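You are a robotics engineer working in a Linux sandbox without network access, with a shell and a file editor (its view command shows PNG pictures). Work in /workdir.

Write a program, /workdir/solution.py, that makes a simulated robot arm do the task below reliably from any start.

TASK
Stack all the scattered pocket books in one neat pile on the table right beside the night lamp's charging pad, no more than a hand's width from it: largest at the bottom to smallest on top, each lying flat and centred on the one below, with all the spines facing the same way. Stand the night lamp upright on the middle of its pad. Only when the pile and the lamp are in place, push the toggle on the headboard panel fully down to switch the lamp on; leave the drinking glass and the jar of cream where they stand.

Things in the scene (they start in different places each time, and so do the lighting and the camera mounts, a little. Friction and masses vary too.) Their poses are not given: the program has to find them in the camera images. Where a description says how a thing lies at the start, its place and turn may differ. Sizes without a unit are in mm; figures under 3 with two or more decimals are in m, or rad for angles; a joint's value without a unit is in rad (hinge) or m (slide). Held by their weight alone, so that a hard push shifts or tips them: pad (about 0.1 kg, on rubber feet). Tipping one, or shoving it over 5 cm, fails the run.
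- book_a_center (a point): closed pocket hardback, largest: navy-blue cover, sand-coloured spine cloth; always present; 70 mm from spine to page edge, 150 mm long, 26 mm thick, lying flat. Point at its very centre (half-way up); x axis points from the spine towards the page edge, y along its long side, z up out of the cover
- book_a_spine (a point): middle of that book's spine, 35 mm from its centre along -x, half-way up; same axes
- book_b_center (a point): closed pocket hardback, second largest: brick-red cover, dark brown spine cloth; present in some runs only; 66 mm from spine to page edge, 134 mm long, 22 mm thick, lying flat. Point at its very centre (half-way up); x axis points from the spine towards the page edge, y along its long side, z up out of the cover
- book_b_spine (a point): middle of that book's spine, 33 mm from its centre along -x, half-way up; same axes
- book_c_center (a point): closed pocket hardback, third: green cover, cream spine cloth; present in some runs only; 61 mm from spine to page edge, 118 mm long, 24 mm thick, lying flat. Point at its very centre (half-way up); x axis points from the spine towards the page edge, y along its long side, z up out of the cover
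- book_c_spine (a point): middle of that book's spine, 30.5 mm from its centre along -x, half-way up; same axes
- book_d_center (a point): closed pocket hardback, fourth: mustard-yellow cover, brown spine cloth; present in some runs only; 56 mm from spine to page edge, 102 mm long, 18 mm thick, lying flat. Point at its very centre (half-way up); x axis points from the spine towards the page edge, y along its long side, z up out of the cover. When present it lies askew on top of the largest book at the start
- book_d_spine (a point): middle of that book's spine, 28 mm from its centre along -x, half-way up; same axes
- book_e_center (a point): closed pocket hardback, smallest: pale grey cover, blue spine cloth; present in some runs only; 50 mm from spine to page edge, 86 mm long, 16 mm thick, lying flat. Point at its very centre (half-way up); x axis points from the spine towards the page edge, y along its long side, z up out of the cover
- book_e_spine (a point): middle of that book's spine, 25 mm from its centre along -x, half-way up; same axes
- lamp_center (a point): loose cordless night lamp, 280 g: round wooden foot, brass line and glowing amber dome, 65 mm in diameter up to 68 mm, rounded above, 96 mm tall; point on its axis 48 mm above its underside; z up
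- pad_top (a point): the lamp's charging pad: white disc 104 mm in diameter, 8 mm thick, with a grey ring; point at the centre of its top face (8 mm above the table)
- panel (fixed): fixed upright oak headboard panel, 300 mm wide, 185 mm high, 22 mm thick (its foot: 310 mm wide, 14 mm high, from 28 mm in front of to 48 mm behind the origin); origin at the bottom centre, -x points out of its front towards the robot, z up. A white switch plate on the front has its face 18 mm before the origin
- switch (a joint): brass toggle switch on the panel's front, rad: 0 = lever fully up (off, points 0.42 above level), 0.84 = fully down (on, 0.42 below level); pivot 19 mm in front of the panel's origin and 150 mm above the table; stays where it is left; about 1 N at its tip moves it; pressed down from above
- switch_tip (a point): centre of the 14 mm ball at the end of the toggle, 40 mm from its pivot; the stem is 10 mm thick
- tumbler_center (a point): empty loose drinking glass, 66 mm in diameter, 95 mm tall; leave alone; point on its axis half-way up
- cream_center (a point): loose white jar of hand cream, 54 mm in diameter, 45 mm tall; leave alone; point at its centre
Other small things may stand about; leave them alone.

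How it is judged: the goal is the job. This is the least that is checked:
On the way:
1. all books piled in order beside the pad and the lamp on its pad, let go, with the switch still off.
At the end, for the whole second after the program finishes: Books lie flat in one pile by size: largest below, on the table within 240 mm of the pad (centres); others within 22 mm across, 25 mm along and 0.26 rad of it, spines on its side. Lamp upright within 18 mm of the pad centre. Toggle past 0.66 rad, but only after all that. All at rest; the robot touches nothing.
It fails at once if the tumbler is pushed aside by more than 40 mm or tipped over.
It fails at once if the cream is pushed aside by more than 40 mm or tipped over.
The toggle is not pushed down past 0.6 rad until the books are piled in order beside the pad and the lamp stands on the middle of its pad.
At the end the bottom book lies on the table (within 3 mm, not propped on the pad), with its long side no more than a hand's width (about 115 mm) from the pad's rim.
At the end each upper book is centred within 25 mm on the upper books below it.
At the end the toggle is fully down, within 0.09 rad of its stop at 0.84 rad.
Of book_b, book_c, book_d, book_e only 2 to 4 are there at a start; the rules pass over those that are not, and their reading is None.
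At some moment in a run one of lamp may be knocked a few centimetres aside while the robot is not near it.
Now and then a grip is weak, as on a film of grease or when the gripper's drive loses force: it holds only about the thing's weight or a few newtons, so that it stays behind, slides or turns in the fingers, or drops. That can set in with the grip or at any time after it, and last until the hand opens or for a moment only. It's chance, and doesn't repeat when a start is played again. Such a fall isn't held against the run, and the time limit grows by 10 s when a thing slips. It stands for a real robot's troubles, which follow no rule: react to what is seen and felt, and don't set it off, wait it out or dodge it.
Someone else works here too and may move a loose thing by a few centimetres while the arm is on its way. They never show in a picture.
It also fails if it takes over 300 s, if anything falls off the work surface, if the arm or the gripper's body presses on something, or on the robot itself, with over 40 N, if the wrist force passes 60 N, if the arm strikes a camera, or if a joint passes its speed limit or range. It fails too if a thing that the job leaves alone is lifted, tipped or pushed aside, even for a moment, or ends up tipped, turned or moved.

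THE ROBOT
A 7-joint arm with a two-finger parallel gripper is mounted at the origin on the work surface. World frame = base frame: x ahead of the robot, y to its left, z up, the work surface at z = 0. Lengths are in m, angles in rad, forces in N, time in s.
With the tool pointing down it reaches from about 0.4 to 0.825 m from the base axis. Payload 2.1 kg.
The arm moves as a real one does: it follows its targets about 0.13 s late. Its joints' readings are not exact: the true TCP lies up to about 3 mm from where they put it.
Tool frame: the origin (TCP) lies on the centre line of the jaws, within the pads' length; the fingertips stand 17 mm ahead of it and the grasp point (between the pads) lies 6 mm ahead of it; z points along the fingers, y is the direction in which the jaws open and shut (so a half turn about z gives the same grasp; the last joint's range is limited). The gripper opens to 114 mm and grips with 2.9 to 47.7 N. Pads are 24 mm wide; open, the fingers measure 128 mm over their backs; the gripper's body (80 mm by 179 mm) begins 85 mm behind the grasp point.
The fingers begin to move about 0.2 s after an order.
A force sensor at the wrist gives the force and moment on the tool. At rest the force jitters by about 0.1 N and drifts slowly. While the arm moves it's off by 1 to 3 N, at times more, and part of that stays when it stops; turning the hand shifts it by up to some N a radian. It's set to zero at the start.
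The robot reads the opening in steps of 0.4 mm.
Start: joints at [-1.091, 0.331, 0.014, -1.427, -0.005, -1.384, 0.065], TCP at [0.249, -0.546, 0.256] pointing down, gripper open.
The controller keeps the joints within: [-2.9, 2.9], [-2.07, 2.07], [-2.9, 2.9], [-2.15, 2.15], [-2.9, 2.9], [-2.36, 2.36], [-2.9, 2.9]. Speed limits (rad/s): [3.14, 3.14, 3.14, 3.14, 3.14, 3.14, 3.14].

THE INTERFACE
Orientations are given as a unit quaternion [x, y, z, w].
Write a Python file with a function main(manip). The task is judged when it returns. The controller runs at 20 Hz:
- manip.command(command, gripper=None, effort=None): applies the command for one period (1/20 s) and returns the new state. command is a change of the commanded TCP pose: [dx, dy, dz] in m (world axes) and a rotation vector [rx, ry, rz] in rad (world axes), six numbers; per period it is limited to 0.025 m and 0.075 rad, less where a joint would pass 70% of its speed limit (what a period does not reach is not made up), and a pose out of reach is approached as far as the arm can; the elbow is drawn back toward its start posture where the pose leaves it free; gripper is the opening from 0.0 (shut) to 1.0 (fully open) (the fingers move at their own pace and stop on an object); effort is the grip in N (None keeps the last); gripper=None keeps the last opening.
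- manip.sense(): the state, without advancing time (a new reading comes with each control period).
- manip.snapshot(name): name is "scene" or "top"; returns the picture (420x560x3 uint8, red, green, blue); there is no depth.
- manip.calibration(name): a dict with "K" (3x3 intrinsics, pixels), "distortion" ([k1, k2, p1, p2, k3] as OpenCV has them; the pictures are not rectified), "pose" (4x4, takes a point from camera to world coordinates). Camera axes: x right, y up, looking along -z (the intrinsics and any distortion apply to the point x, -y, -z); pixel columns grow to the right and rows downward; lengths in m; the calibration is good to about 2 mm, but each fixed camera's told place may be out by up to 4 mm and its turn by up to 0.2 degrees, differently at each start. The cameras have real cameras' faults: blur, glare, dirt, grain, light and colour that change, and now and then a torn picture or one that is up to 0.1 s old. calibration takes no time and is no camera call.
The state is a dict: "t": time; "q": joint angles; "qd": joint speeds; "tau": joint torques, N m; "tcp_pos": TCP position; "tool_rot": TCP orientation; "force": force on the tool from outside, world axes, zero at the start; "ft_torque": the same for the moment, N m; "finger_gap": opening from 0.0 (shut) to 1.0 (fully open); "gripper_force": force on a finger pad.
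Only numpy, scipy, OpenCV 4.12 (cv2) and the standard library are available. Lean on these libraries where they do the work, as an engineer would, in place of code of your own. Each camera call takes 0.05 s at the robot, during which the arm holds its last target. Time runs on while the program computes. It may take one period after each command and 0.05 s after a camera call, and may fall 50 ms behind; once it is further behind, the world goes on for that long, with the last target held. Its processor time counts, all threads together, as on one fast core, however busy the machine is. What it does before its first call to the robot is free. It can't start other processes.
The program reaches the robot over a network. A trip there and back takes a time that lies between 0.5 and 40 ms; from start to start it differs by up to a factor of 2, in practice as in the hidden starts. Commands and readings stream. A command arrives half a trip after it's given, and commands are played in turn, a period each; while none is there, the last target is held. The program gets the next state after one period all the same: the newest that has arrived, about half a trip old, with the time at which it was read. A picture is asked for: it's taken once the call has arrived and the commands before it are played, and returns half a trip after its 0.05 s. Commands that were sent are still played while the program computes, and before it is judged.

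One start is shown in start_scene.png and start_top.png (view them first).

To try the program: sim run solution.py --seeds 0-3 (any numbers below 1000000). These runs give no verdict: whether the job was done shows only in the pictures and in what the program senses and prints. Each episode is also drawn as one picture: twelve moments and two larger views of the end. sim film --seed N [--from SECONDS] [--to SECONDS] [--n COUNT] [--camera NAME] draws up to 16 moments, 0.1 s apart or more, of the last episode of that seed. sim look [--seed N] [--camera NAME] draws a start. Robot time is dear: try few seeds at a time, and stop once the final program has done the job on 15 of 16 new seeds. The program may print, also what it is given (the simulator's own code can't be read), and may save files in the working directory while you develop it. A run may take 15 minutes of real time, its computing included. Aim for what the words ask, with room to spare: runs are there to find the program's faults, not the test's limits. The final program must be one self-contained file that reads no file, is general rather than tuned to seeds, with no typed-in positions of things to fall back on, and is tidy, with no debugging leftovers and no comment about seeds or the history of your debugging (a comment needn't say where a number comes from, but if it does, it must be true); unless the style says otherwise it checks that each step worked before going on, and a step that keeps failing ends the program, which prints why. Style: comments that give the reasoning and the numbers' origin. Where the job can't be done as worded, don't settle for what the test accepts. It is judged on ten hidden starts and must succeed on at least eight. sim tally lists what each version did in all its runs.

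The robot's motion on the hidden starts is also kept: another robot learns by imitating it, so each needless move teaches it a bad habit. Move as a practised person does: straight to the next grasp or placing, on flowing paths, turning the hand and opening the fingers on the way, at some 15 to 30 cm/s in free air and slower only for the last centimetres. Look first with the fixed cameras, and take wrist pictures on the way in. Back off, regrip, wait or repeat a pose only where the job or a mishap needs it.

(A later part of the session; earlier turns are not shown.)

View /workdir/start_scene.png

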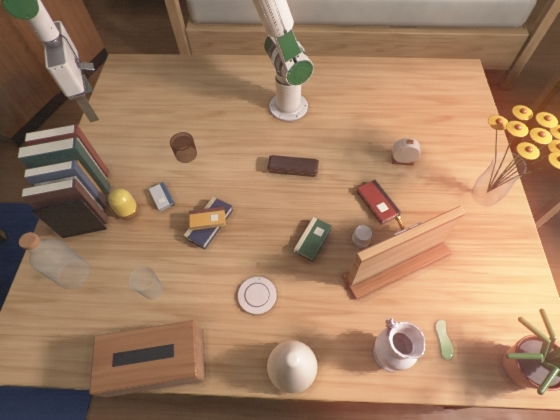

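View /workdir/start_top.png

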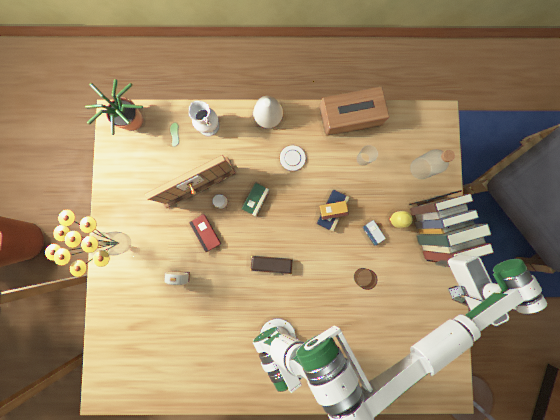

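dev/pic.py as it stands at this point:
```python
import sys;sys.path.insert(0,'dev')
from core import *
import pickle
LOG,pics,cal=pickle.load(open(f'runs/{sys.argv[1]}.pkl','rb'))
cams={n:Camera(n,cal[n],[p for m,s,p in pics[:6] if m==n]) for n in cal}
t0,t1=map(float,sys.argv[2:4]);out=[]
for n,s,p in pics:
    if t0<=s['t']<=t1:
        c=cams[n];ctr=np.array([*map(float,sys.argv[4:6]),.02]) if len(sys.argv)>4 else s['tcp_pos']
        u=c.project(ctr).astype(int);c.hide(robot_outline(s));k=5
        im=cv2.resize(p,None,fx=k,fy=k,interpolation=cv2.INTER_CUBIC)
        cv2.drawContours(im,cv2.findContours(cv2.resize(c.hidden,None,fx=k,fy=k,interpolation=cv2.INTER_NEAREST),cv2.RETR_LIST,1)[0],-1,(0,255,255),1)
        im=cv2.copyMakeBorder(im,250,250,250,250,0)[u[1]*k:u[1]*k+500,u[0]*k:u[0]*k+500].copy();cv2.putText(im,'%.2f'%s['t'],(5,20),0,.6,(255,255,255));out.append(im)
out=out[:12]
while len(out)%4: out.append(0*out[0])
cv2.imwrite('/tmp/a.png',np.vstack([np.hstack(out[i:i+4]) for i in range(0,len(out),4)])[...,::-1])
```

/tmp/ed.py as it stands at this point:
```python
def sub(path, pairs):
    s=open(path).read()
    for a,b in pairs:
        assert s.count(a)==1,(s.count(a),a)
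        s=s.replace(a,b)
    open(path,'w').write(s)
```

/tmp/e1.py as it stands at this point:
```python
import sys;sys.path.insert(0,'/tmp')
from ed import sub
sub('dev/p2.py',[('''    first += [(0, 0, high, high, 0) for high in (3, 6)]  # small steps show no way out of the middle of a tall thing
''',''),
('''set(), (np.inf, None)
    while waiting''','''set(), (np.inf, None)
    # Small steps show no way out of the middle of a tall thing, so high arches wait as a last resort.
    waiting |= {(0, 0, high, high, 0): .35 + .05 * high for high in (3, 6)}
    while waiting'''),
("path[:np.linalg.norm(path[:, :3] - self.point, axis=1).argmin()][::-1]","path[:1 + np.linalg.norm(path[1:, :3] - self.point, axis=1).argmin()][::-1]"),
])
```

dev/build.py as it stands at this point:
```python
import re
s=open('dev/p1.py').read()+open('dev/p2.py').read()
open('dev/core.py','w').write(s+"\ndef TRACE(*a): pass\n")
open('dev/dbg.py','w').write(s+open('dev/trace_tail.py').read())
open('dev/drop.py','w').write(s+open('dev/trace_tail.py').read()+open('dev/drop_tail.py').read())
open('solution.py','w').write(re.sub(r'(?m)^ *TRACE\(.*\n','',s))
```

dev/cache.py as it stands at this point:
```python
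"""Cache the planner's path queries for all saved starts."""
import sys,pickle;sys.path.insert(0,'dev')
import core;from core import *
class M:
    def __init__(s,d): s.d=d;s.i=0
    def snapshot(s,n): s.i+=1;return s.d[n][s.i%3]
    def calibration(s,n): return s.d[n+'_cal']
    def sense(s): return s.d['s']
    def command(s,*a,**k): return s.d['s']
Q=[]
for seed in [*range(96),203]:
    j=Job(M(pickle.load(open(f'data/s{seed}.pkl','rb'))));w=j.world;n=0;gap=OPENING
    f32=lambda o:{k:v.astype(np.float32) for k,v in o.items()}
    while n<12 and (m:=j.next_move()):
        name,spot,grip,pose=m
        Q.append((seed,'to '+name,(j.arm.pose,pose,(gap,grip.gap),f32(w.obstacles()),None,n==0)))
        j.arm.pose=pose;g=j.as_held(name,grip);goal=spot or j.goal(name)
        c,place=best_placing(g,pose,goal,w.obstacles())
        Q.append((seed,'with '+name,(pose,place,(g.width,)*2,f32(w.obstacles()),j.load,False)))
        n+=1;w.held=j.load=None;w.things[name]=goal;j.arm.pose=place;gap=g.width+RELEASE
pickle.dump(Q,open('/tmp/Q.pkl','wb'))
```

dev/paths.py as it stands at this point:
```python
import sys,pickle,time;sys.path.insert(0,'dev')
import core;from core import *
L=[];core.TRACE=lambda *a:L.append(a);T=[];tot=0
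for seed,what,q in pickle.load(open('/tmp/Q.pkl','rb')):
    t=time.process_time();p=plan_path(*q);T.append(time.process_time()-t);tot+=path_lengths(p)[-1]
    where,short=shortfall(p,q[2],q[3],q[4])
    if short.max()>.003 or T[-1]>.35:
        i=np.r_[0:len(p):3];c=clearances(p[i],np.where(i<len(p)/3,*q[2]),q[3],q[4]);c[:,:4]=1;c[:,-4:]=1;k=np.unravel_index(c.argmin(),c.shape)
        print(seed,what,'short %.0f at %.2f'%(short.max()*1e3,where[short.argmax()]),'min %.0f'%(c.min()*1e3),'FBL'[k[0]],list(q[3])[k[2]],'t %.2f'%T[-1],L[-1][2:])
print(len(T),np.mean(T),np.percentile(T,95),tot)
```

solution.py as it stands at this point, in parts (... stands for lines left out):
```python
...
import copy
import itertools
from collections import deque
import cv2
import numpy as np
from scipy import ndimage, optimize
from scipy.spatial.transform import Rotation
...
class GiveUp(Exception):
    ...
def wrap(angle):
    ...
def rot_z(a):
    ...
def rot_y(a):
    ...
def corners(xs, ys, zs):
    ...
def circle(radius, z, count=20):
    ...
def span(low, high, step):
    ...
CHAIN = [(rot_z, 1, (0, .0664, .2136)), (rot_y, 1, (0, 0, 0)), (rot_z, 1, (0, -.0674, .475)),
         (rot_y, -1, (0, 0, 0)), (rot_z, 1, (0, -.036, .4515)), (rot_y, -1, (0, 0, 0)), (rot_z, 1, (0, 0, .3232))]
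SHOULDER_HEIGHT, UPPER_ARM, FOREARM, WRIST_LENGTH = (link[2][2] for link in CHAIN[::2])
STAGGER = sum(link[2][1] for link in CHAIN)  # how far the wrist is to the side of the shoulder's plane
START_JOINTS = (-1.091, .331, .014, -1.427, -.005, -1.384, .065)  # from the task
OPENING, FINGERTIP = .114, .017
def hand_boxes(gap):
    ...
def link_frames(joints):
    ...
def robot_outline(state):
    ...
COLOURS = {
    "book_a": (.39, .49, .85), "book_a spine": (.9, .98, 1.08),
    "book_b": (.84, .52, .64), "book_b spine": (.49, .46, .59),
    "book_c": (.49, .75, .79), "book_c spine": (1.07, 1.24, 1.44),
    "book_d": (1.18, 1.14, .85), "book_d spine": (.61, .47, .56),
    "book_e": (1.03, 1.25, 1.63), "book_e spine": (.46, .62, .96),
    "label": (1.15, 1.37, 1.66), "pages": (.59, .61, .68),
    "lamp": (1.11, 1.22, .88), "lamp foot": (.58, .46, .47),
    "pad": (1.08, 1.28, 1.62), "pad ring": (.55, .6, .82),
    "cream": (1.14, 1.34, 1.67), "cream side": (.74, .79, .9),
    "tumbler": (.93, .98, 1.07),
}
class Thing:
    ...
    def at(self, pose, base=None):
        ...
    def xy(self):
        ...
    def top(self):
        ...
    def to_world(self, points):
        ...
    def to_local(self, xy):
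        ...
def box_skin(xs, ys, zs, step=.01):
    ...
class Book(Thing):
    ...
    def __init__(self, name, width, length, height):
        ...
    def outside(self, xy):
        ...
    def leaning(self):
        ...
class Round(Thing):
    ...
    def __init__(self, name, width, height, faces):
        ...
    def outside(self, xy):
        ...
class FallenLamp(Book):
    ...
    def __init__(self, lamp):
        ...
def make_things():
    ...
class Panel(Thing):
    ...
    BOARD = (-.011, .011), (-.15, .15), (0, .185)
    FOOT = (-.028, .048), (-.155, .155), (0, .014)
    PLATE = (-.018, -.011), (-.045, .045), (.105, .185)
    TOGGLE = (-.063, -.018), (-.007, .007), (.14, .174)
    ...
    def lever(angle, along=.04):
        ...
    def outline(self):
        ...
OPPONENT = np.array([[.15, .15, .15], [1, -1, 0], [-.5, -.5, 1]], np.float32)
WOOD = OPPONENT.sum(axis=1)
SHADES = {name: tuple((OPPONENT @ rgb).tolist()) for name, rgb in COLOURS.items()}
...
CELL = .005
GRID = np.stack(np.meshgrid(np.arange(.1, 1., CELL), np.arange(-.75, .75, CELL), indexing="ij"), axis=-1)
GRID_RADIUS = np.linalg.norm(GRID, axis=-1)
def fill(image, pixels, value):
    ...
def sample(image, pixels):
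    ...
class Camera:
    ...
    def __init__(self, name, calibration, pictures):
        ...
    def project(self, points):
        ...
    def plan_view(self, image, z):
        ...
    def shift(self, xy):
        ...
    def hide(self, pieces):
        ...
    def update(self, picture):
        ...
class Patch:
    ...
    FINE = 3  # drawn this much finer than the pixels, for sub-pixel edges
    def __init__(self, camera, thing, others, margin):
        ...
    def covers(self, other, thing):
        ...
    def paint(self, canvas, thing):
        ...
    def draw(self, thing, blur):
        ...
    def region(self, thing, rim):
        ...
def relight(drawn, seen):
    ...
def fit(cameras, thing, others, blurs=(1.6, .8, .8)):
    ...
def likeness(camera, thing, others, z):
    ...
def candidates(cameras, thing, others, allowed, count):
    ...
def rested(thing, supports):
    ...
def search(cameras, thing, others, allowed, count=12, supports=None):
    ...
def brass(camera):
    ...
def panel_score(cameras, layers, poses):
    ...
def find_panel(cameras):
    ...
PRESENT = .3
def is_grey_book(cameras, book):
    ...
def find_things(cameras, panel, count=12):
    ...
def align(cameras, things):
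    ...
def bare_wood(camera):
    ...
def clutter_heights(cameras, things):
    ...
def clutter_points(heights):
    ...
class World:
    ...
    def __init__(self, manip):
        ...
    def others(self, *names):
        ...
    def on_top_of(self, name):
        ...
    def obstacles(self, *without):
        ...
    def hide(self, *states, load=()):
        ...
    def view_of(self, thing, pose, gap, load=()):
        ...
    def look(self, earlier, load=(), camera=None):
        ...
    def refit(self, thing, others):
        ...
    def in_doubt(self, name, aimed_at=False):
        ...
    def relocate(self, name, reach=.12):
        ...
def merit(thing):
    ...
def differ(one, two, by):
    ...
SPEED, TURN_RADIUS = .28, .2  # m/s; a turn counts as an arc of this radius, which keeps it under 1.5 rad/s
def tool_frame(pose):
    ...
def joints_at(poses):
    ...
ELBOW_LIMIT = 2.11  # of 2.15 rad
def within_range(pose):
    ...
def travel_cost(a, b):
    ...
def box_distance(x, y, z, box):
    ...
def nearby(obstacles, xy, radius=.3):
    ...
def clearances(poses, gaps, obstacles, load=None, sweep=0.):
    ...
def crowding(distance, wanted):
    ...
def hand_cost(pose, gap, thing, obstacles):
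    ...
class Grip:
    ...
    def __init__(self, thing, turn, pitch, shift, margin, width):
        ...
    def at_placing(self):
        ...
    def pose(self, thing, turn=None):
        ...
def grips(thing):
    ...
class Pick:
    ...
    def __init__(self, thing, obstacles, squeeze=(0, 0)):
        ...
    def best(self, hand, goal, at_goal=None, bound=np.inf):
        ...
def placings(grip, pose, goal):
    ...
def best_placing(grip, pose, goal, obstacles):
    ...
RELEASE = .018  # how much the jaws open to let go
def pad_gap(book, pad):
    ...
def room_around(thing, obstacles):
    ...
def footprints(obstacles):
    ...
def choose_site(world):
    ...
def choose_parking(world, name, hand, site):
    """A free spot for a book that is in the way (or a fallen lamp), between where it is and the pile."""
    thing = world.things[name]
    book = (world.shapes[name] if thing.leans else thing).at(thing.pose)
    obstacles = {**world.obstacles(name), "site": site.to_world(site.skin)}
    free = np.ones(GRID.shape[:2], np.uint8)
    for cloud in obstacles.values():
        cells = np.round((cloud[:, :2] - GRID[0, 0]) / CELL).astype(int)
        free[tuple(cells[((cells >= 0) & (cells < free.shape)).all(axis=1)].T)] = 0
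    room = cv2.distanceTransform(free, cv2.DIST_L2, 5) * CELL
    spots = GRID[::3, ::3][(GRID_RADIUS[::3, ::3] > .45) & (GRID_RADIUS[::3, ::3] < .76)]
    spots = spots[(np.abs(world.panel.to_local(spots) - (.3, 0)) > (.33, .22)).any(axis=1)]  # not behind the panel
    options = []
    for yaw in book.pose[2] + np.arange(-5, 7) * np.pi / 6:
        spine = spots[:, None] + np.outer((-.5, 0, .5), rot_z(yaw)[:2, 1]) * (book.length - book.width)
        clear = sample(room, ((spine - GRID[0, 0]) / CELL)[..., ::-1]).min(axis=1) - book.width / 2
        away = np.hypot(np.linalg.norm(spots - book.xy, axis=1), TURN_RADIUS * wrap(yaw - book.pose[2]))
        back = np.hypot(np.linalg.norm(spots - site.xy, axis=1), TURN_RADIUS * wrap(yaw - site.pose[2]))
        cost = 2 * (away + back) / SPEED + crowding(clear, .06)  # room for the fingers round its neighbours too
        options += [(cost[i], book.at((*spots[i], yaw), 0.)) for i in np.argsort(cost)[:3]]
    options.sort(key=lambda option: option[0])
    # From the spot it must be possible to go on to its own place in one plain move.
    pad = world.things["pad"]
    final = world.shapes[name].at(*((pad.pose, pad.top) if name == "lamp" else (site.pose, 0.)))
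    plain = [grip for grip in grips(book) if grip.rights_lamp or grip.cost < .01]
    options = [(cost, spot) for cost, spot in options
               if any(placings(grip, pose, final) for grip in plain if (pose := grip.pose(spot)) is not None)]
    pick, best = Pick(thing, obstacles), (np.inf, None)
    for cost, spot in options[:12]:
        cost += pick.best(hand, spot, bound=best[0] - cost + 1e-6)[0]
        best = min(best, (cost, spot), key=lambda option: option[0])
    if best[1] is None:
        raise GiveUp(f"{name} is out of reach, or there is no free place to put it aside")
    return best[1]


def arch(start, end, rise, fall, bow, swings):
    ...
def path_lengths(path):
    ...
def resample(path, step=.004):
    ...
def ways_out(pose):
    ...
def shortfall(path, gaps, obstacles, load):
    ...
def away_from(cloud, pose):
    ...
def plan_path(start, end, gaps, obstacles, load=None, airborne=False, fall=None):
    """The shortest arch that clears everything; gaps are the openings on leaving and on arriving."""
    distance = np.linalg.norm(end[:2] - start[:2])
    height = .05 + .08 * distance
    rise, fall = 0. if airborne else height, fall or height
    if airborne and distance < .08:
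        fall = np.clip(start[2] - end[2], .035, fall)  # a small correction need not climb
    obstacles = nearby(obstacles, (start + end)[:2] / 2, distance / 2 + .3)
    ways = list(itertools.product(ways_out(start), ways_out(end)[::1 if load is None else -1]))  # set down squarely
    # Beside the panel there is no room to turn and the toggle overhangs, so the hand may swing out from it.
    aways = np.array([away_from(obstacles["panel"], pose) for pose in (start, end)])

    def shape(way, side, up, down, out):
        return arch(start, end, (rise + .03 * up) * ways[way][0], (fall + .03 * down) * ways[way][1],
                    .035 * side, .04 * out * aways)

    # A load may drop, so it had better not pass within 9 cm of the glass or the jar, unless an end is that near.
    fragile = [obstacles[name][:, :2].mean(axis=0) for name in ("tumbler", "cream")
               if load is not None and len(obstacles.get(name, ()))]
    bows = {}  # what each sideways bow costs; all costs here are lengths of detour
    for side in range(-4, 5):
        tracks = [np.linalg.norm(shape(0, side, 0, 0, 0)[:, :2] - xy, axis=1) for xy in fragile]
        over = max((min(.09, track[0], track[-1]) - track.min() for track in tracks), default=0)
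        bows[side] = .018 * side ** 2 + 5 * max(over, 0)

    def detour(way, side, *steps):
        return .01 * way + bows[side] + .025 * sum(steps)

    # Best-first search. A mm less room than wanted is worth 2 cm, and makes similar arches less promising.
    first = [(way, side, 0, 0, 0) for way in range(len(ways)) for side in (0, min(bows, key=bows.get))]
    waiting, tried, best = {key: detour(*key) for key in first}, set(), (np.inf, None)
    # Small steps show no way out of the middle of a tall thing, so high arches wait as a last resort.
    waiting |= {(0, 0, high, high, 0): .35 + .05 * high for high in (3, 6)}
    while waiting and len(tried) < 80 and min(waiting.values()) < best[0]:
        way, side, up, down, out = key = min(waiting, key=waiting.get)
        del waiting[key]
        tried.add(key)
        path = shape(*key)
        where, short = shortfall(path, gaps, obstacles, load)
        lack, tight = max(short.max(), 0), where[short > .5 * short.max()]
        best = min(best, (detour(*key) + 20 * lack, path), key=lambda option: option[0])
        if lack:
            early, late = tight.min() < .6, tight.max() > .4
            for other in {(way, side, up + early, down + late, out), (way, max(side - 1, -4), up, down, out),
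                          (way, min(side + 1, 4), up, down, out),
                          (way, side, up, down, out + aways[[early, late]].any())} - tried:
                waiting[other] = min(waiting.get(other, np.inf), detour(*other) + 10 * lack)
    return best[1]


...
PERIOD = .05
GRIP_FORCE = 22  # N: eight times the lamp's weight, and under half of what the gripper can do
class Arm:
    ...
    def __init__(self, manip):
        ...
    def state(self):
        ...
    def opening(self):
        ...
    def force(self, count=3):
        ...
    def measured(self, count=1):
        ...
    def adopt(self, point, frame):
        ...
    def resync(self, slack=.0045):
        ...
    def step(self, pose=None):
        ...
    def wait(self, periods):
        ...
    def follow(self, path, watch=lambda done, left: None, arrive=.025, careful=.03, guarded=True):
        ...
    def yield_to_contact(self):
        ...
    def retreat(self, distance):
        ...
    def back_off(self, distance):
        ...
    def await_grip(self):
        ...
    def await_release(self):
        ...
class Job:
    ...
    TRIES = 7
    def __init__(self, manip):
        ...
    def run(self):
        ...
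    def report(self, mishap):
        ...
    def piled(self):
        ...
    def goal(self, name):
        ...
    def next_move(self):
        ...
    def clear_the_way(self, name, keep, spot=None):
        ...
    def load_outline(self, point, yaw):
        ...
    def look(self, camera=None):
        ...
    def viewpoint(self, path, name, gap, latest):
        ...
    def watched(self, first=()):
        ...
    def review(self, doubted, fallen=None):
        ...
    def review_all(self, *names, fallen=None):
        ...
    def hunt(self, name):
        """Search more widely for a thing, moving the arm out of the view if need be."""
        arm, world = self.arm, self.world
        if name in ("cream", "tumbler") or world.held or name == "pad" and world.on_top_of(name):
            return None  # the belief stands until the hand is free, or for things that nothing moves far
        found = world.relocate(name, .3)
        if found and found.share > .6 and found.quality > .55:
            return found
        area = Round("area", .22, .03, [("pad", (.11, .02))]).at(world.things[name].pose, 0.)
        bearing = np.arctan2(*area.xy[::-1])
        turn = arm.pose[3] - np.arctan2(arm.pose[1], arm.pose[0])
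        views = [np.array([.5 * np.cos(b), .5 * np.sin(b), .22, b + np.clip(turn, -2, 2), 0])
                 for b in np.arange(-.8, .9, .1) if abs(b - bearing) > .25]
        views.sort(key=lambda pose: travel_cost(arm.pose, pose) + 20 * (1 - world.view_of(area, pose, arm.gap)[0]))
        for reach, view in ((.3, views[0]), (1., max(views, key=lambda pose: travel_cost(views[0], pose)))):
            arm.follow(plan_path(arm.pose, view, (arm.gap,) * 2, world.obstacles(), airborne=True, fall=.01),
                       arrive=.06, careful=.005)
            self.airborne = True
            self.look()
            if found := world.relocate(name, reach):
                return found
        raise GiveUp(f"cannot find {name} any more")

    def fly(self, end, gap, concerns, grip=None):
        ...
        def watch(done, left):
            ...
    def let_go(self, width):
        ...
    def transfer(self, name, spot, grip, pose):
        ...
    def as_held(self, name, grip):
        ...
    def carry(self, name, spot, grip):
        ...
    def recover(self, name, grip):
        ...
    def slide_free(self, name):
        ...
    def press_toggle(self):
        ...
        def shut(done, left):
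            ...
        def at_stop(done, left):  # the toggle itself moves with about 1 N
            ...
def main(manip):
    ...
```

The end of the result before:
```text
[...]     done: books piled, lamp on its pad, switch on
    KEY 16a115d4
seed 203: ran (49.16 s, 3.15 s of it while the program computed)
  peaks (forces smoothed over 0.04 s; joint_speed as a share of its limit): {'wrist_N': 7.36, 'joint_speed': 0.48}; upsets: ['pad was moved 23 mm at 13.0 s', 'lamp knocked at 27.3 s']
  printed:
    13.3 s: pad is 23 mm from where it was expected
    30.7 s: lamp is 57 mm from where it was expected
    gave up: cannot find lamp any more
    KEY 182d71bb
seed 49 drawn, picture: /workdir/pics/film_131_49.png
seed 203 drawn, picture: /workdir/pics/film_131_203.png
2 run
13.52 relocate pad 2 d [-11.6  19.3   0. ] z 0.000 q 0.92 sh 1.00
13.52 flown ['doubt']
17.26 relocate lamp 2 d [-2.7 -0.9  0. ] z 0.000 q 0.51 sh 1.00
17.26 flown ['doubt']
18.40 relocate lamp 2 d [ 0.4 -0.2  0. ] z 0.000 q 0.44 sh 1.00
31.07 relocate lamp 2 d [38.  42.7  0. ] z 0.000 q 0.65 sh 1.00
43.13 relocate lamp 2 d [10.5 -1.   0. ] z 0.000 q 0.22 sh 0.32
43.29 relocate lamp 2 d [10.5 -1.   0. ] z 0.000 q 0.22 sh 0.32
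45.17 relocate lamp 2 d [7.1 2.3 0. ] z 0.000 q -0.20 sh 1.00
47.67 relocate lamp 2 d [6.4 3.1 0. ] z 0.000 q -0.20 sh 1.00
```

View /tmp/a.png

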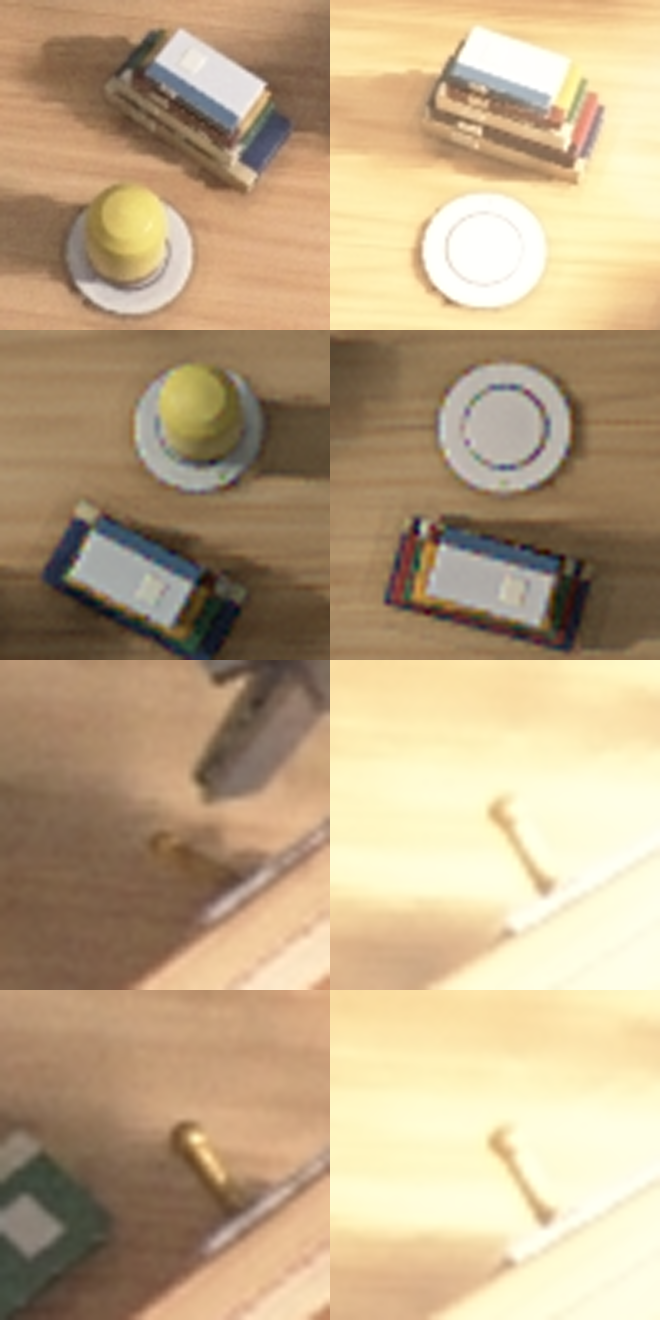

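```bash
cd /workdir; export OMP_NUM_THREADS=1; python3 dev/an.py 182d71bb 36 50 | grep -E "lamp|flown|path"; python3 dev/pic.py 182d71bb 40 48 .55 -.38
```

View /tmp/a.png

```text
36.24 flown [None]
36.52 doubt lamp 2 d [0.2 0.2 0. ] z 0.000 q 0.72 sh 1.00
36.83 path [np.float64(0.09268782991170886), 5]
38.83 flown [None]
38.98 plan lamp 2.1 {'pitch': 0.0, 'shift': 0.0, 'gap': 0.091} (np.float64(0.0), 'tumbler')
38.98 path [0.0, 1]
40.82 doubt lamp 1 d [-0.2  2.7  0. ] z 0.000 q 0.72 sh 0.65
42.32 flown [None]
42.55 doubt lamp 2 d [ 5.4 -1.   0. ] z 0.000 q 0.16 sh 0.40
43.13 relocate lamp 2 d [10.5 -1.   0. ] z 0.000 q 0.22 sh 0.32
43.29 relocate lamp 2 d [10.5 -1.   0. ] z 0.000 q 0.22 sh 0.32
43.29 path [np.float64(0.05271041359863421), 4]
45.17 relocate lamp 2 d [7.1 2.3 0. ] z 0.000 q -0.20 sh 1.00
45.17 path [0.0, 1]
47.67 relocate lamp 2 d [6.4 3.1 0. ] z 0.000 q -0.20 sh 1.00
```

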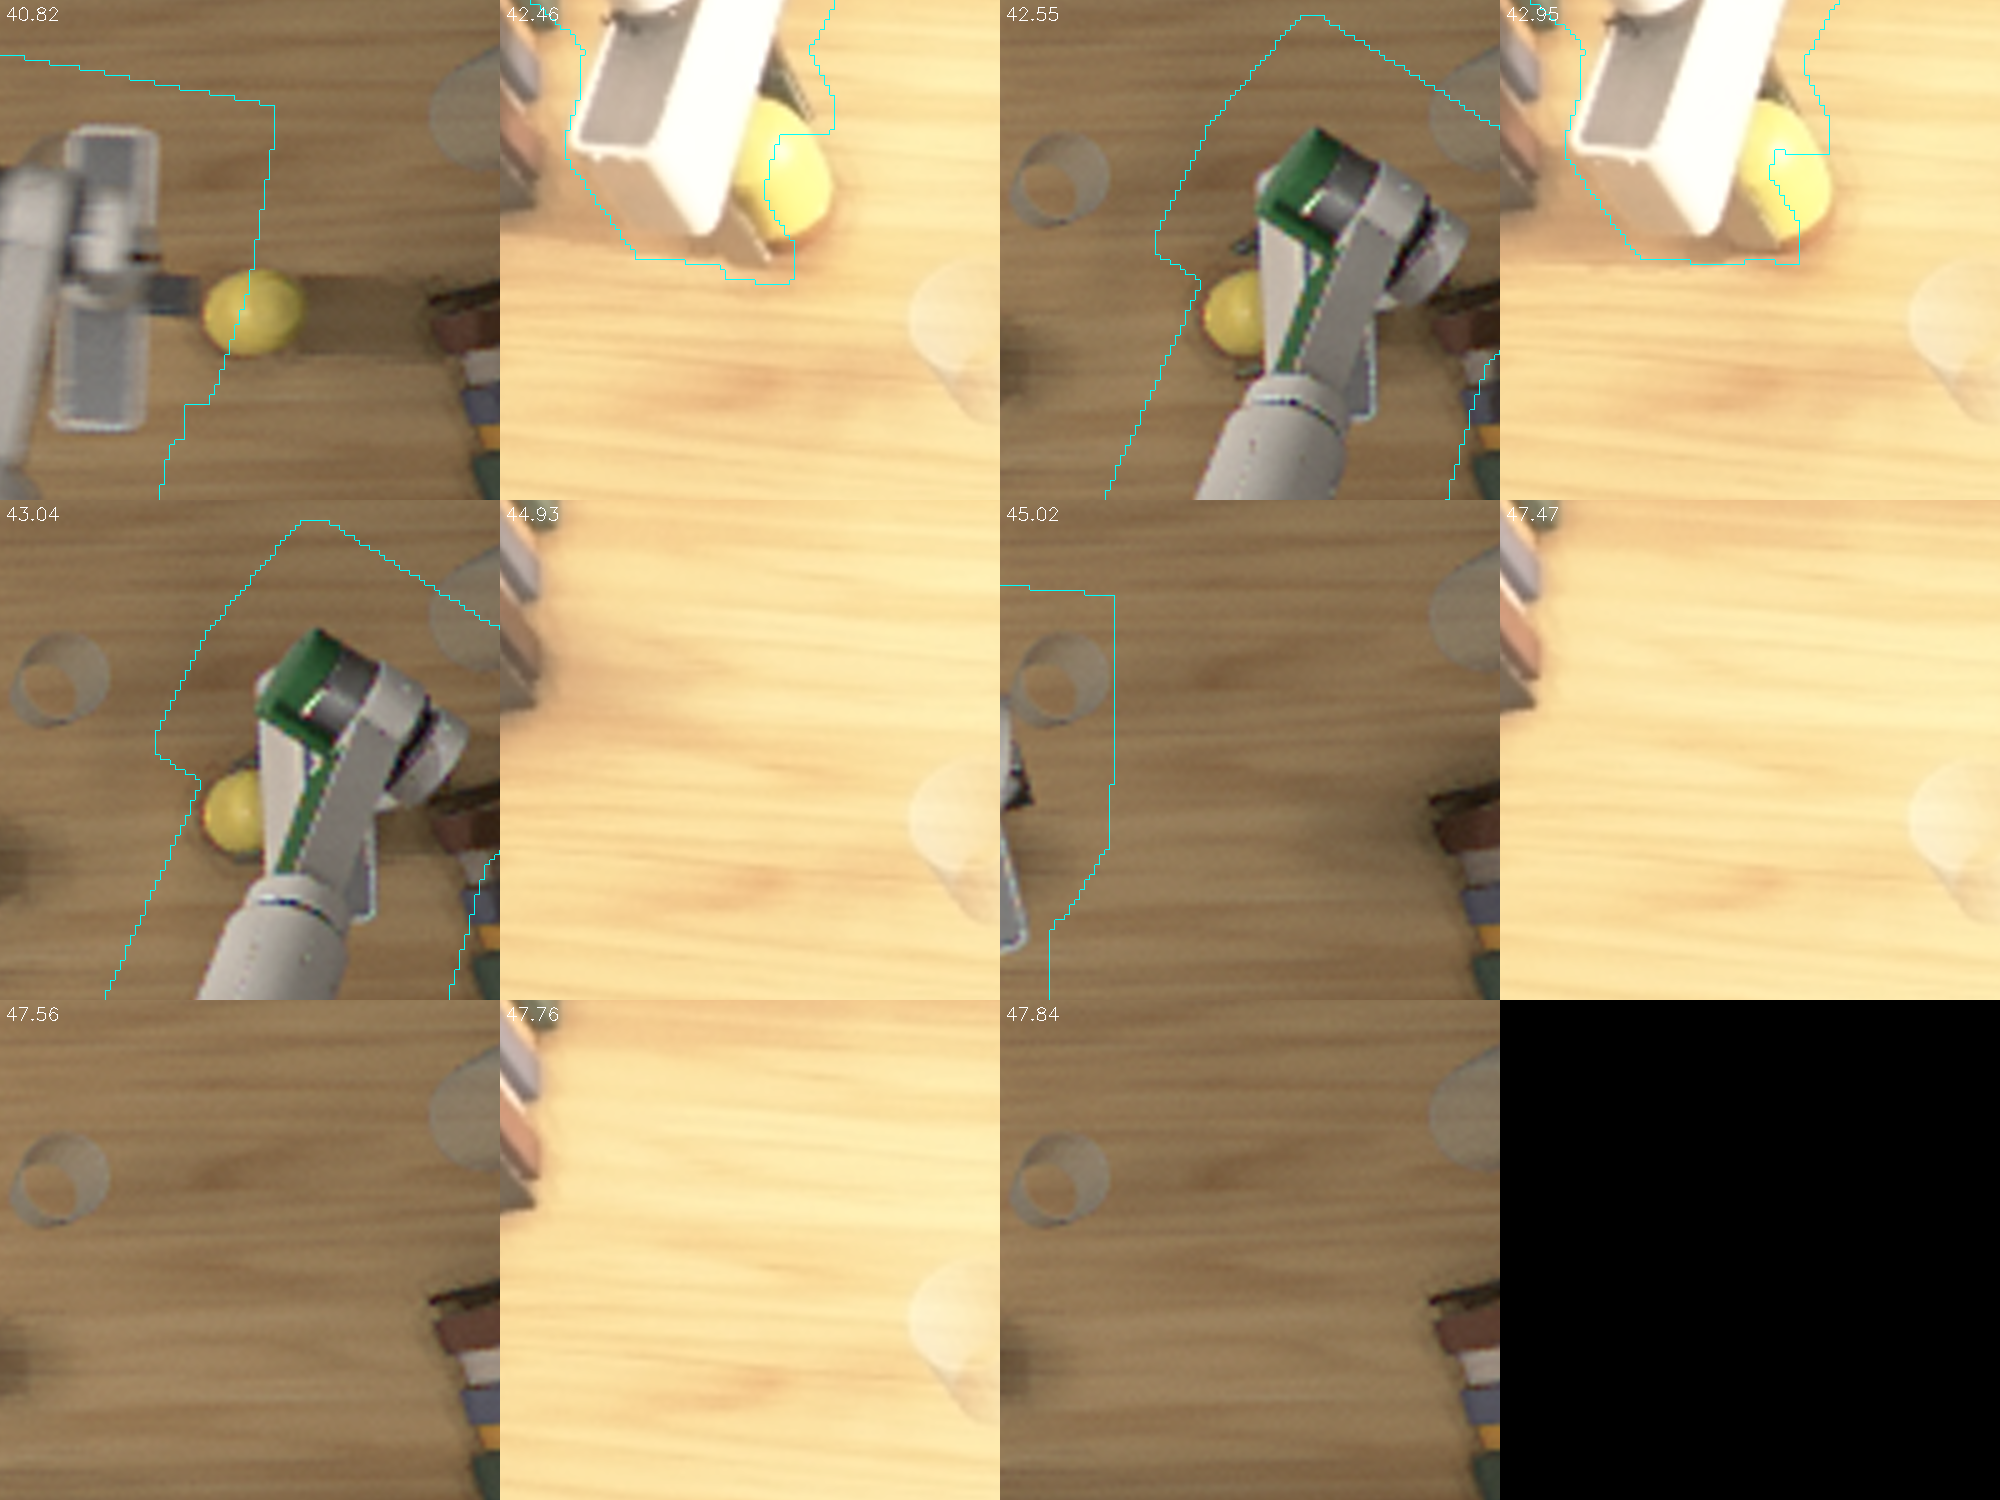

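```bash
cd /workdir; export OMP_NUM_THREADS=1; cat > /tmp/e1.py <<'EOF'
import sys;sys.path.insert(0,'/tmp')
from ed import sub
sub('dev/p2.py',[('''    # Small steps show no way out of the middle of a tall thing, so high arches wait as a last resort.
    waiting |= {(0, 0, high, high, 0): .35 + .05 * high for high in (3, 6)}
''',''),
('''detour(*other) + 10 * lack)
''','''detour(*other) + 10 * lack)
        if len(tried) == 24:  # small steps show no way out of the middle of a tall thing, so try high arches too
            waiting |= {(0, 0, high, high, 0): .05 * high for high in (3, 6)}
'''),
("(.33, .22))","(.33, .3))"),
('''        if name in ("cream", "tumbler") or world.held or name == "pad" and world.on_top_of(name):
''','''        gripping = arm.gap == 0 and arm.opening > .04
        if gripping or name in ("cream", "tumbler") or name == "pad" and world.on_top_of(name):
'''),
])
EOF
python3 /tmp/e1.py; python3 dev/build.py; python3 dev/cache.py; python3 dev/paths.py;awk 'length>120' solution.py; sed -n '/^class Job/,$p' solution.py
```

```text
5 with book_b short 5 at 0.54 min 20 L tumbler t 0.03 (3,)
10 to book_e short 3 at 0.46 min 13 F book_d t 0.03 (6,)
20 to book_d short 5 at 0.57 min 14 F book_c t 0.02 (2,)
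28 with book_a short 2 at 0.64 min 23 L clutter t 0.44 (21,)
31 to book_d short 4 at 0.58 min 14 F book_c t 0.03 (5,)
39 with book_b short 5 at 0.69 min 19 L tumbler t 0.05 (4,)
46 with lamp short 3 at 0.70 min 21 L tumbler t 0.02 (2,)
60 with book_e short 5 at 0.36 min 9 L book_d t 0.03 (3,)
69 with lamp short 3 at 0.70 min 22 L tumbler t 0.05 (4,)
72 with lamp short 4 at 0.60 min 20 L tumbler t 0.01 (1,)
74 with book_c short 3 at 0.23 min 22 L tumbler t 0.04 (3,)
75 with book_d short 5 at 0.22 min 20 L tumbler t 0.05 (4,)
78 to lamp short 3 at 0.61 min 9 F lamp t 0.02 (3,)
85 to book_e short 3 at 0.44 min 22 F tumbler t 0.06 (3,)
86 with book_e short 4 at 0.43 min 10 L book_d t 0.02 (3,)
89 with book_e short -2 at 1.00 min 38 L cream t 0.40 (26,)
1154 0.025573773200173327 0.07380581395000048 554.7090023376214
class Job:
    """Decides each move afresh from what is believed, so a mishap only changes what is left to do."""
    TRIES = 7

    def __init__(self, manip):
        self.world = World(manip)
        self.arm = Arm(manip)
        self.site, self.switched, self.missed = choose_site(self.world), False, 0
        self.airborne, self.tries = True, {}  # airborne: the hand is clear, so a path need not begin by rising
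        self.load = None  # the held thing's box in the level frame of the hand

    def run(self):
        while True:
            move = self.next_move()
            if move is None and self.switched:
                return
            name = move[0] if move else "toggle"
            self.tries[name] = self.tries.get(name, 0) + 1
            if self.tries[name] > self.TRIES or self.arm.state["t"] > 270:
                raise GiveUp(f"{name} is still not in place after {self.tries[name] - 1} tries")
            if move and move[2]:
                self.transfer(*move)
            elif move:
                self.slide_free(name)
            else:
                self.press_toggle()

    def report(self, mishap):
        print(f"{self.arm.state['t']:.1f} s: {mishap}")

    # ---- what to do next

    def piled(self):
        """The books that lie as they should, from the bottom up. The limits are some 60% of the task's."""
        things, pile = self.world.things, []
        for book in (things[name] for name in self.world.books if name != self.world.held):
            if not pile:
                good = (book.name == "book_a" and book.base == 0 and .004 < pad_gap(book, things["pad"]) < .1
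                        and np.linalg.norm(book.xy - self.site.xy) < .06
                        and abs(wrap(book.pose[2] - self.site.pose[2])) < .5)
            else:
                good = (book.name == self.world.books[len(pile)] and abs(book.base - pile[-1].top) < .004
                        and all(np.linalg.norm(book.xy - low.xy) < .014 for low in pile)
                        and abs(wrap(book.pose[2] - pile[0].pose[2])) < .16)
            if not good or book.leans:
                break
            pile.append(book)
        return pile

    def goal(self, name):
        """Where that thing belongs, given the pile and the pad as they are now."""
        thing, pad = self.world.shapes[name], self.world.things["pad"]
        if name == "lamp":
            return thing.at((*pad.xy, 0), pad.top)
        pile = [book for book in self.piled() if book.name < name]
        if not pile and not .015 < pad_gap(self.site, pad) < .09:  # the pad has been moved
            self.site = choose_site(self.world)
        return thing.at(pile[0].pose, pile[-1].top) if pile else thing.at(self.site.pose, 0.)

    def next_move(self):
        """None if all is in place, else (name, spot, grip, pose).

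        spot is None for the thing's own place; grip is None if there is no room for the fingers.
        """
        world, things = self.world, self.world.things
        pile = self.piled()
        if pile:
            self.site = pile[0]
        if len(pile) < len(world.books):
            name = world.books[len(pile)]
        elif np.linalg.norm(things["lamp"].xy - things["pad"].xy) > .01 or things["lamp"].freedoms == 3:
            name = "lamp"
        else:
            return None
        return self.clear_the_way(name, [book.name for book in pile])

    def clear_the_way(self, name, keep, spot=None):
        """The move of that thing, or first of one that lies on it, on its place or in the hand's way."""
        world = self.world
        goal = spot or self.goal(name)
        loose = [thing for thing in world.others(name, "pad", "cream", "tumbler", *keep)]
        blockers = [thing for thing in world.on_top_of(name) if thing in loose]
        blockers += [thing for thing in sorted(loose, key=lambda thing: -thing.base) if thing.top > goal.base
                     and goal.outside(thing.to_world(thing.skin)[:, :2]).min() < .012]
        if not blockers:
            # A lamp knocked onto the pad's rim leans away from it; jaws closing that way set it upright.
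            thing = world.things[name]
            away = thing.xy - goal.xy
            squeeze = away / np.linalg.norm(away) if thing.freedoms == 2 and np.linalg.norm(away) < .09 else (0, 0)
            cost, grip, pose, worst = Pick(thing, world.obstacles(), squeeze).best(self.arm.pose, goal)
            if grip is None and spot is None:  # too far a turn or lean for the arm: do it in two
                return self.clear_the_way(name, keep, choose_parking(world, name, self.arm.pose, self.site))
            if grip is None:
                raise GiveUp(f"{name} is out of reach")
            blockers = [other for other in loose if other.name == worst[1] and worst[0] > 5
                        and thing not in world.on_top_of(other.name)]
            if not blockers:
                stuck = worst[0] > 6.5 and worst[1] != "clutter" and name != "lamp"
                return name, spot, None if stuck else grip, pose
        other = blockers[0].name
        spot = None if other == "lamp" else choose_parking(world, other, self.arm.pose, self.site)
        return self.clear_the_way(other, [*keep, name], spot)

    # ---- looking

    def load_outline(self, point, yaw):
        return [] if self.load is None else [point + corners(*self.load) @ rot_z(yaw).T]

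    def look(self, camera=None):
        self.world.look(self.arm.history[-2], self.load_outline(self.arm.measured()[0], self.arm.pose[3]), camera)

    def viewpoint(self, path, name, gap, latest):
        """(Distance before the path's end, camera) for a look: as late as the hand still leaves the thing in view."""
        lengths, options = path_lengths(path), []
        for left in np.arange(latest, max(min(latest + .2, lengths[-1]), latest + .01), .025):
            behind = min(.15 * SPEED, .15 * (.03 + 3 * left))  # the arm lags the command by about 0.15 s
            pose = path[np.searchsorted(lengths, lengths[-1] - left - behind)]
            share, camera = self.world.view_of(self.world.things[name], pose, gap, self.load_outline(pose[:3], pose[3]))
            options.append((min(share, .85) - left, left, camera))
            if share > .85:
                break
        return max(options, key=lambda option: option[0])[1:]

    def watched(self, first=()):
        """The things worth checking, those named first. A book under another shows too little of itself."""
        world = self.world
        names = [name for name in world.things if name != world.held
                 and not (name.startswith("book") and world.on_top_of(name))]
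        return sorted(names, key=lambda name: [*first, name].index(name))

    def review(self, doubted, fallen=None):
        """Look again, standing still, and find the doubted things."""
        world = self.world
        self.look()
        for name in sorted(doubted, key=lambda name: -world.things[name].top):  # the upper may hide the lower
            old = world.things[name]
            under = [low.name for low in world.others(name) if old in world.on_top_of(low.name)] * (name != fallen)
            new = None if name == fallen else world.relocate(name)
            new = new or self.hunt(name)
            if new is None:
                continue
            world.things[name] = new
            world.unchecked.discard(name)
            if type(new) is not type(old):
                self.report("the lamp is " + ("lying on its side" if isinstance(new, FallenLamp) else "standing"))
            elif differ(old, new, .008):
                self.report(f"{name} is {1000 * np.linalg.norm(new.xy - old.xy):.0f} mm from where it was expected")
                for low in sorted(under, key=lambda low: -world.things[low].base):  # they may have gone with it
                    world.things[low] = world.relocate(low) or world.things[low]
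                if not new.base:
                    world.things[name] = rested(new, [world.things[low] for low in under])

    def review_all(self, *names, fallen=None):
        """After a mishap: find these things, then whatever else has been knocked."""
        self.review(names, fallen)
        if doubted := [name for name in self.watched() if name not in names and self.world.in_doubt(name)]:
            self.review(doubted)

    def hunt(self, name):
        """Search more widely for a thing, moving the arm out of the view if need be."""
        arm, world = self.arm, self.world
        gripping = arm.gap == 0 and arm.opening > .04
        if gripping or name in ("cream", "tumbler") or name == "pad" and world.on_top_of(name):
            return None  # the belief stands until the hand is free, or for things that nothing moves far
        found = world.relocate(name, .3)
        if found and found.share > .6 and found.quality > .55:
            return found
        area = Round("area", .22, .03, [("pad", (.11, .02))]).at(world.things[name].pose, 0.)
        bearing = np.arctan2(*area.xy[::-1])
        turn = arm.pose[3] - np.arctan2(arm.pose[1], arm.pose[0])
        views = [np.array([.5 * np.cos(b), .5 * np.sin(b), .22, b + np.clip(turn, -2, 2), 0])
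                 for b in np.arange(-.8, .9, .1) if abs(b - bearing) > .25]
        views.sort(key=lambda pose: travel_cost(arm.pose, pose) + 20 * (1 - world.view_of(area, pose, arm.gap)[0]))
        for reach, view in ((.3, views[0]), (1., max(views, key=lambda pose: travel_cost(views[0], pose)))):
            arm.follow(plan_path(arm.pose, view, (arm.gap,) * 2, world.obstacles(), airborne=True, fall=.01),
                       arrive=.06, careful=.005)
            self.airborne = True
            self.look()
            if found := world.relocate(name, reach):
                return found
        raise GiveUp(f"cannot find {name} any more")

    def fly(self, end, gap, concerns, grip=None):
        """Go to a pose, looking once on the way in. Returns None on arrival, else why it stopped short."""
        arm, world = self.arm, self.world
        gaps = (arm.opening, grip.width if grip else gap)
        path = plan_path(arm.pose, end, gaps, world.obstacles(), self.load, self.airborne)
        change_at = 0 if self.airborne else .04  # the fingers must first be clear of what they let go
        queue, doubted = None, []
        # After the look there must be room to stop above the thing.
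        latest = .055 if grip else world.things[concerns[0]].top - end[2] + .04
        if concerns:
            look_at, camera = self.viewpoint(path, concerns[0], gaps[1], latest)

        def watch(done, left):
            nonlocal queue
            if done > change_at:
                arm.gap = gap
            if not grip and left < latest + .01 and arm.opening < gap - .015:
                return "shut"  # a short way in from a push or the toggle
            if grip and arm.opening < grip.width - .004:
                return "dropped"
            if queue is None and concerns and left < look_at:
                self.look(camera)
                queue = [name for name in self.watched(concerns)
                         if name in concerns or np.linalg.norm(world.things[name].xy - end[:2]) < .16]
                arm.speed = min(arm.speed, .14)  # the picture has slowed the arm; do not lurch on
            for name in (queue or [])[:2]:  # two checks fit into a period
                queue.remove(name)
                if world.in_doubt(name, aimed_at=name == concerns[0]):
                    doubted.append(name)
                    return "doubt"
            return None

        if not grip:
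            arm.await_release()
        reason = arm.follow(path, watch, careful=(.03 if grip else latest - .03) + .03 * bool(world.fallen))
        self.airborne = reason is not None and arm.pose[2] > min(path[0, 2], end[2]) + .03
        if reason == "doubt":
            believed = world.things[doubted[0]]
            self.review(doubted)
            world.false_alarms[doubted[0]] += not differ(believed, world.things[doubted[0]], .005)
        elif reason == "shut":
            arm.await_release()
        return reason

    # ---- acting

    def let_go(self, width):
        self.arm.gap = min(width + RELEASE, OPENING)
        self.arm.step()
        self.world.held = self.load = None

    def transfer(self, name, spot, grip, pose):
        """Take a thing to its place or to a parking spot. Any mishap just ends the attempt."""
        arm, world = self.arm, self.world
        reason = self.fly(pose, grip.gap, [name, *world.unchecked])
        if reason == "contact":
            self.report(f"touched something on the way to {name}")
            arm.back_off(.06)
            self.airborne = True
            self.review_all(name)
        if reason:
            return

        pile, shape = self.piled(), type(world.things[name])
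        # The pictures are taken and checked while the fingers close.
        arm.gap = 0.
        arm.step()
        self.look()
        doubted = [other for other in self.watched() if world.in_doubt(other)]
        arm.await_grip()
        arm.resync()
        # A square hold reads the thing's width. A thing that lies aslant may never give one.
        if abs(arm.opening - grip.width) > (.012 if name in world.fallen else .0025 * self.tries[name]):
            self.report(f"no proper hold on {name}")
            self.let_go(grip.gap - RELEASE)
            arm.await_release()
            arm.retreat(.08)
            self.airborne = True
            self.review_all(name)
            return
        if doubted:
            self.review(doubted)
        if len(self.piled()) < len(pile) or type(world.things[name]) is not shape:
            self.let_go(grip.gap - RELEASE)  # the pile has to be put right first, or the lamp held otherwise
            return
        self.carry(name, spot, self.as_held(name, grip))

    def as_held(self, name, grip):
        """The grip as it turned out: the jaws centre and square the thing, but not along their pads."""
        thing, pose = self.world.things[name], self.arm.pose
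        grip = copy.copy(grip)
        along = (pose[:2] - thing.xy) @ rot_z(pose[3])[:2, 0]
        grip.shift = along - (grip.hold_height - grip.tip_height) * np.tan(grip.pitch)
        half = (thing.width + thing.length - grip.width) / 2 + .02 * grip.rights_lamp  # it swings as it is righted
        self.load = ((-along - half, -along + half), (-grip.width / 2, grip.width / 2),
                     (-grip.tip_height, thing.height - grip.tip_height))
        self.world.held = name
        self.world.fallen.discard(name)
        return grip

    def carry(self, name, spot, grip):
        arm, world = self.arm, self.world
        for _ in range(self.TRIES):
            goal = spot or self.goal(name)
            place = best_placing(grip, arm.pose, goal, world.obstacles())[1]
            if place is None:  # its place has turned out of the last joint's range
                spot = choose_parking(world, name, arm.pose, self.site)
                continue
            pile = self.piled()
            concerns = [] if spot else ["pad"] if name == "lamp" or not pile else [pile[-1].name]
            reason = self.fly(place, 0., concerns, grip)
            if reason == "dropped":
                self.recover(name, grip)
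                return
            if reason == "contact" and np.linalg.norm(arm.pose[:3] - place[:3]) > .04:
                self.report(f"touched something while carrying {name}")
                arm.back_off(.04)
                self.airborne = True
                self.review_all()
            elif reason in (None, "contact"):
                self.airborne = False
                self.let_go(grip.width)
                world.things[name] = goal
                world.unchecked.add(name)
                return
        raise GiveUp(f"cannot get {name} to its place")

    def recover(self, name, grip):
        """The fingers have closed on nothing: find the thing, and whatever it may have knocked."""
        arm, world = self.arm, self.world
        self.report(f"{name} slipped out of the fingers")
        self.let_go(grip.gap - RELEASE)
        world.fallen.add(name)
        thing = world.things[name]
        lost_at = arm.history[0]["tcp_pos"][:2]  # the oldest reading is from about when it went
        world.things[name] = rested(thing.at((*lost_at, thing.pose[2])), world.others(name))
        arm.await_release()
        if arm.pose[2] < world.things[name].top + .03:
            arm.retreat(.04)
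        self.airborne = True
        arm.wait(6)  # it has to come to rest before it is looked for
        self.review_all(name, fallen=name)

    def slide_free(self, name):
        """Push a book 5 cm along its length with the shut fingers, to get it off or away from a neighbour."""
        arm, world = self.arm, self.world
        book, obstacles, options = world.things[name], world.obstacles(name), []
        room = room_around(book, obstacles)
        for side, turn in itertools.product((1, -1), (0, np.pi)):
            way = side * rot_z(book.pose[2])[:2, 1]
            behind = book.xy - way * (book.length / 2 + .022)  # the fingers' half width and 1 cm
            start, end = (within_range([*(behind + push * way), book.base + .008, book.pose[2] + turn, 0])
                          for push in (0, .065))
            after = room_around(book.at(book.pose + (*(.05 * way), 0)), obstacles)
            harmless = all(after[k] > min(room[k] - .003, .015) or room[k] < 0 for k in room)
            if harmless and start is not None and end is not None:
                cost = hand_cost(start, 0, book, obstacles)[0] + hand_cost(end, 0, book, obstacles)[0]
                options.append((cost + travel_cost(arm.pose, start), start, end))
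        if not options:
            raise GiveUp(f"there is no room to grip {name} or to push it free")
        _, start, end = min(options, key=lambda option: option[0])
        self.report(f"pushing {name} free")
        arm.await_release()
        if not self.airborne:
            arm.retreat(.05)
        arm.gap, self.airborne = 0., True
        arm.await_grip()
        if not arm.follow(plan_path(arm.pose, start, (0, 0), world.obstacles(), airborne=True), careful=.06):
            arm.follow(resample(np.array([start, end])), careful=1.)
        arm.retreat(.07)
        self.review_all(name, fallen=name)

    def press_toggle(self):
        """Push the toggle down with the shut fingers, until its stop is felt."""
        arm, world = self.arm, self.world
        # The fingertips are 24 mm wide across the lever; they come down 3 mm short of the ball's centre,
        # which swings 3.5 mm outwards on its way.
        aside = (0, .008, -.008)[self.missed % 3]  # after a miss, try to either side
        up, down = (world.panel.to_world(Panel.lever(angle) + (.002, aside, .007)) for angle in (0., .84))
        poses = [within_range([*up[:2], up[2] + .025, world.panel.pose[2] + side * np.pi / 2 + turn, 0])
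                 for side in (-1, 1) for turn in (0, -.4, .4)]
        above = min((p for p in poses if p is not None), key=lambda p: travel_cost(arm.pose, p), default=None)
        if above is None:
            raise GiveUp("the toggle is out of reach")
        path = plan_path(arm.pose, above, (arm.opening, 0), world.obstacles(), None, self.airborne, fall=.03)
        change_at = 0 if self.airborne else .08

        def shut(done, left):
            arm.gap = 0. if done > change_at or left < .01 else arm.gap

        arm.await_release()
        reason = arm.follow(path, shut, arrive=.06, careful=.01)
        self.airborne = True
        # The last look before switching on: everything has to be in place now.
        self.look()
        doubted = [name for name in self.watched() if world.in_doubt(name) or name in world.unchecked]
        if doubted:
            self.review(doubted)
        if reason or self.next_move():
            return
        if arm.opening > .003:
            arm.await_grip()
        rest = arm.force()[2]
        bottom = np.r_[above[:2], down[2] - .008, above[3:]]  # 8 mm past the stop, more than the arm is out

        def at_stop(done, left):  # the toggle itself moves with about 1 N
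            return left < .02 and arm.state["force"][2] > rest + 4

        stopped = arm.follow(resample(np.array([arm.pose, bottom])), at_stop, arrive=.01)
        for _ in range(4):  # the arm is still on its way when the last command has gone
            if not stopped:
                arm.step()
                stopped = at_stop(0, 0)
        height = arm.measured()[0][2]
        arm.retreat(.06)
        self.look()
        self.switched = bool(stopped) and abs(height - down[2]) < .007
        if not self.switched:
            self.missed += 1
            self.report("did not feel the toggle's stop")
        if doubted := [name for name in self.watched() if world.in_doubt(name)]:
            self.review(doubted)


def main(manip):
    try:
        Job(manip).run()
        print("done: books piled, lamp on its pad, switch on")
    except GiveUp as reason:
        print("gave up:", reason)
```

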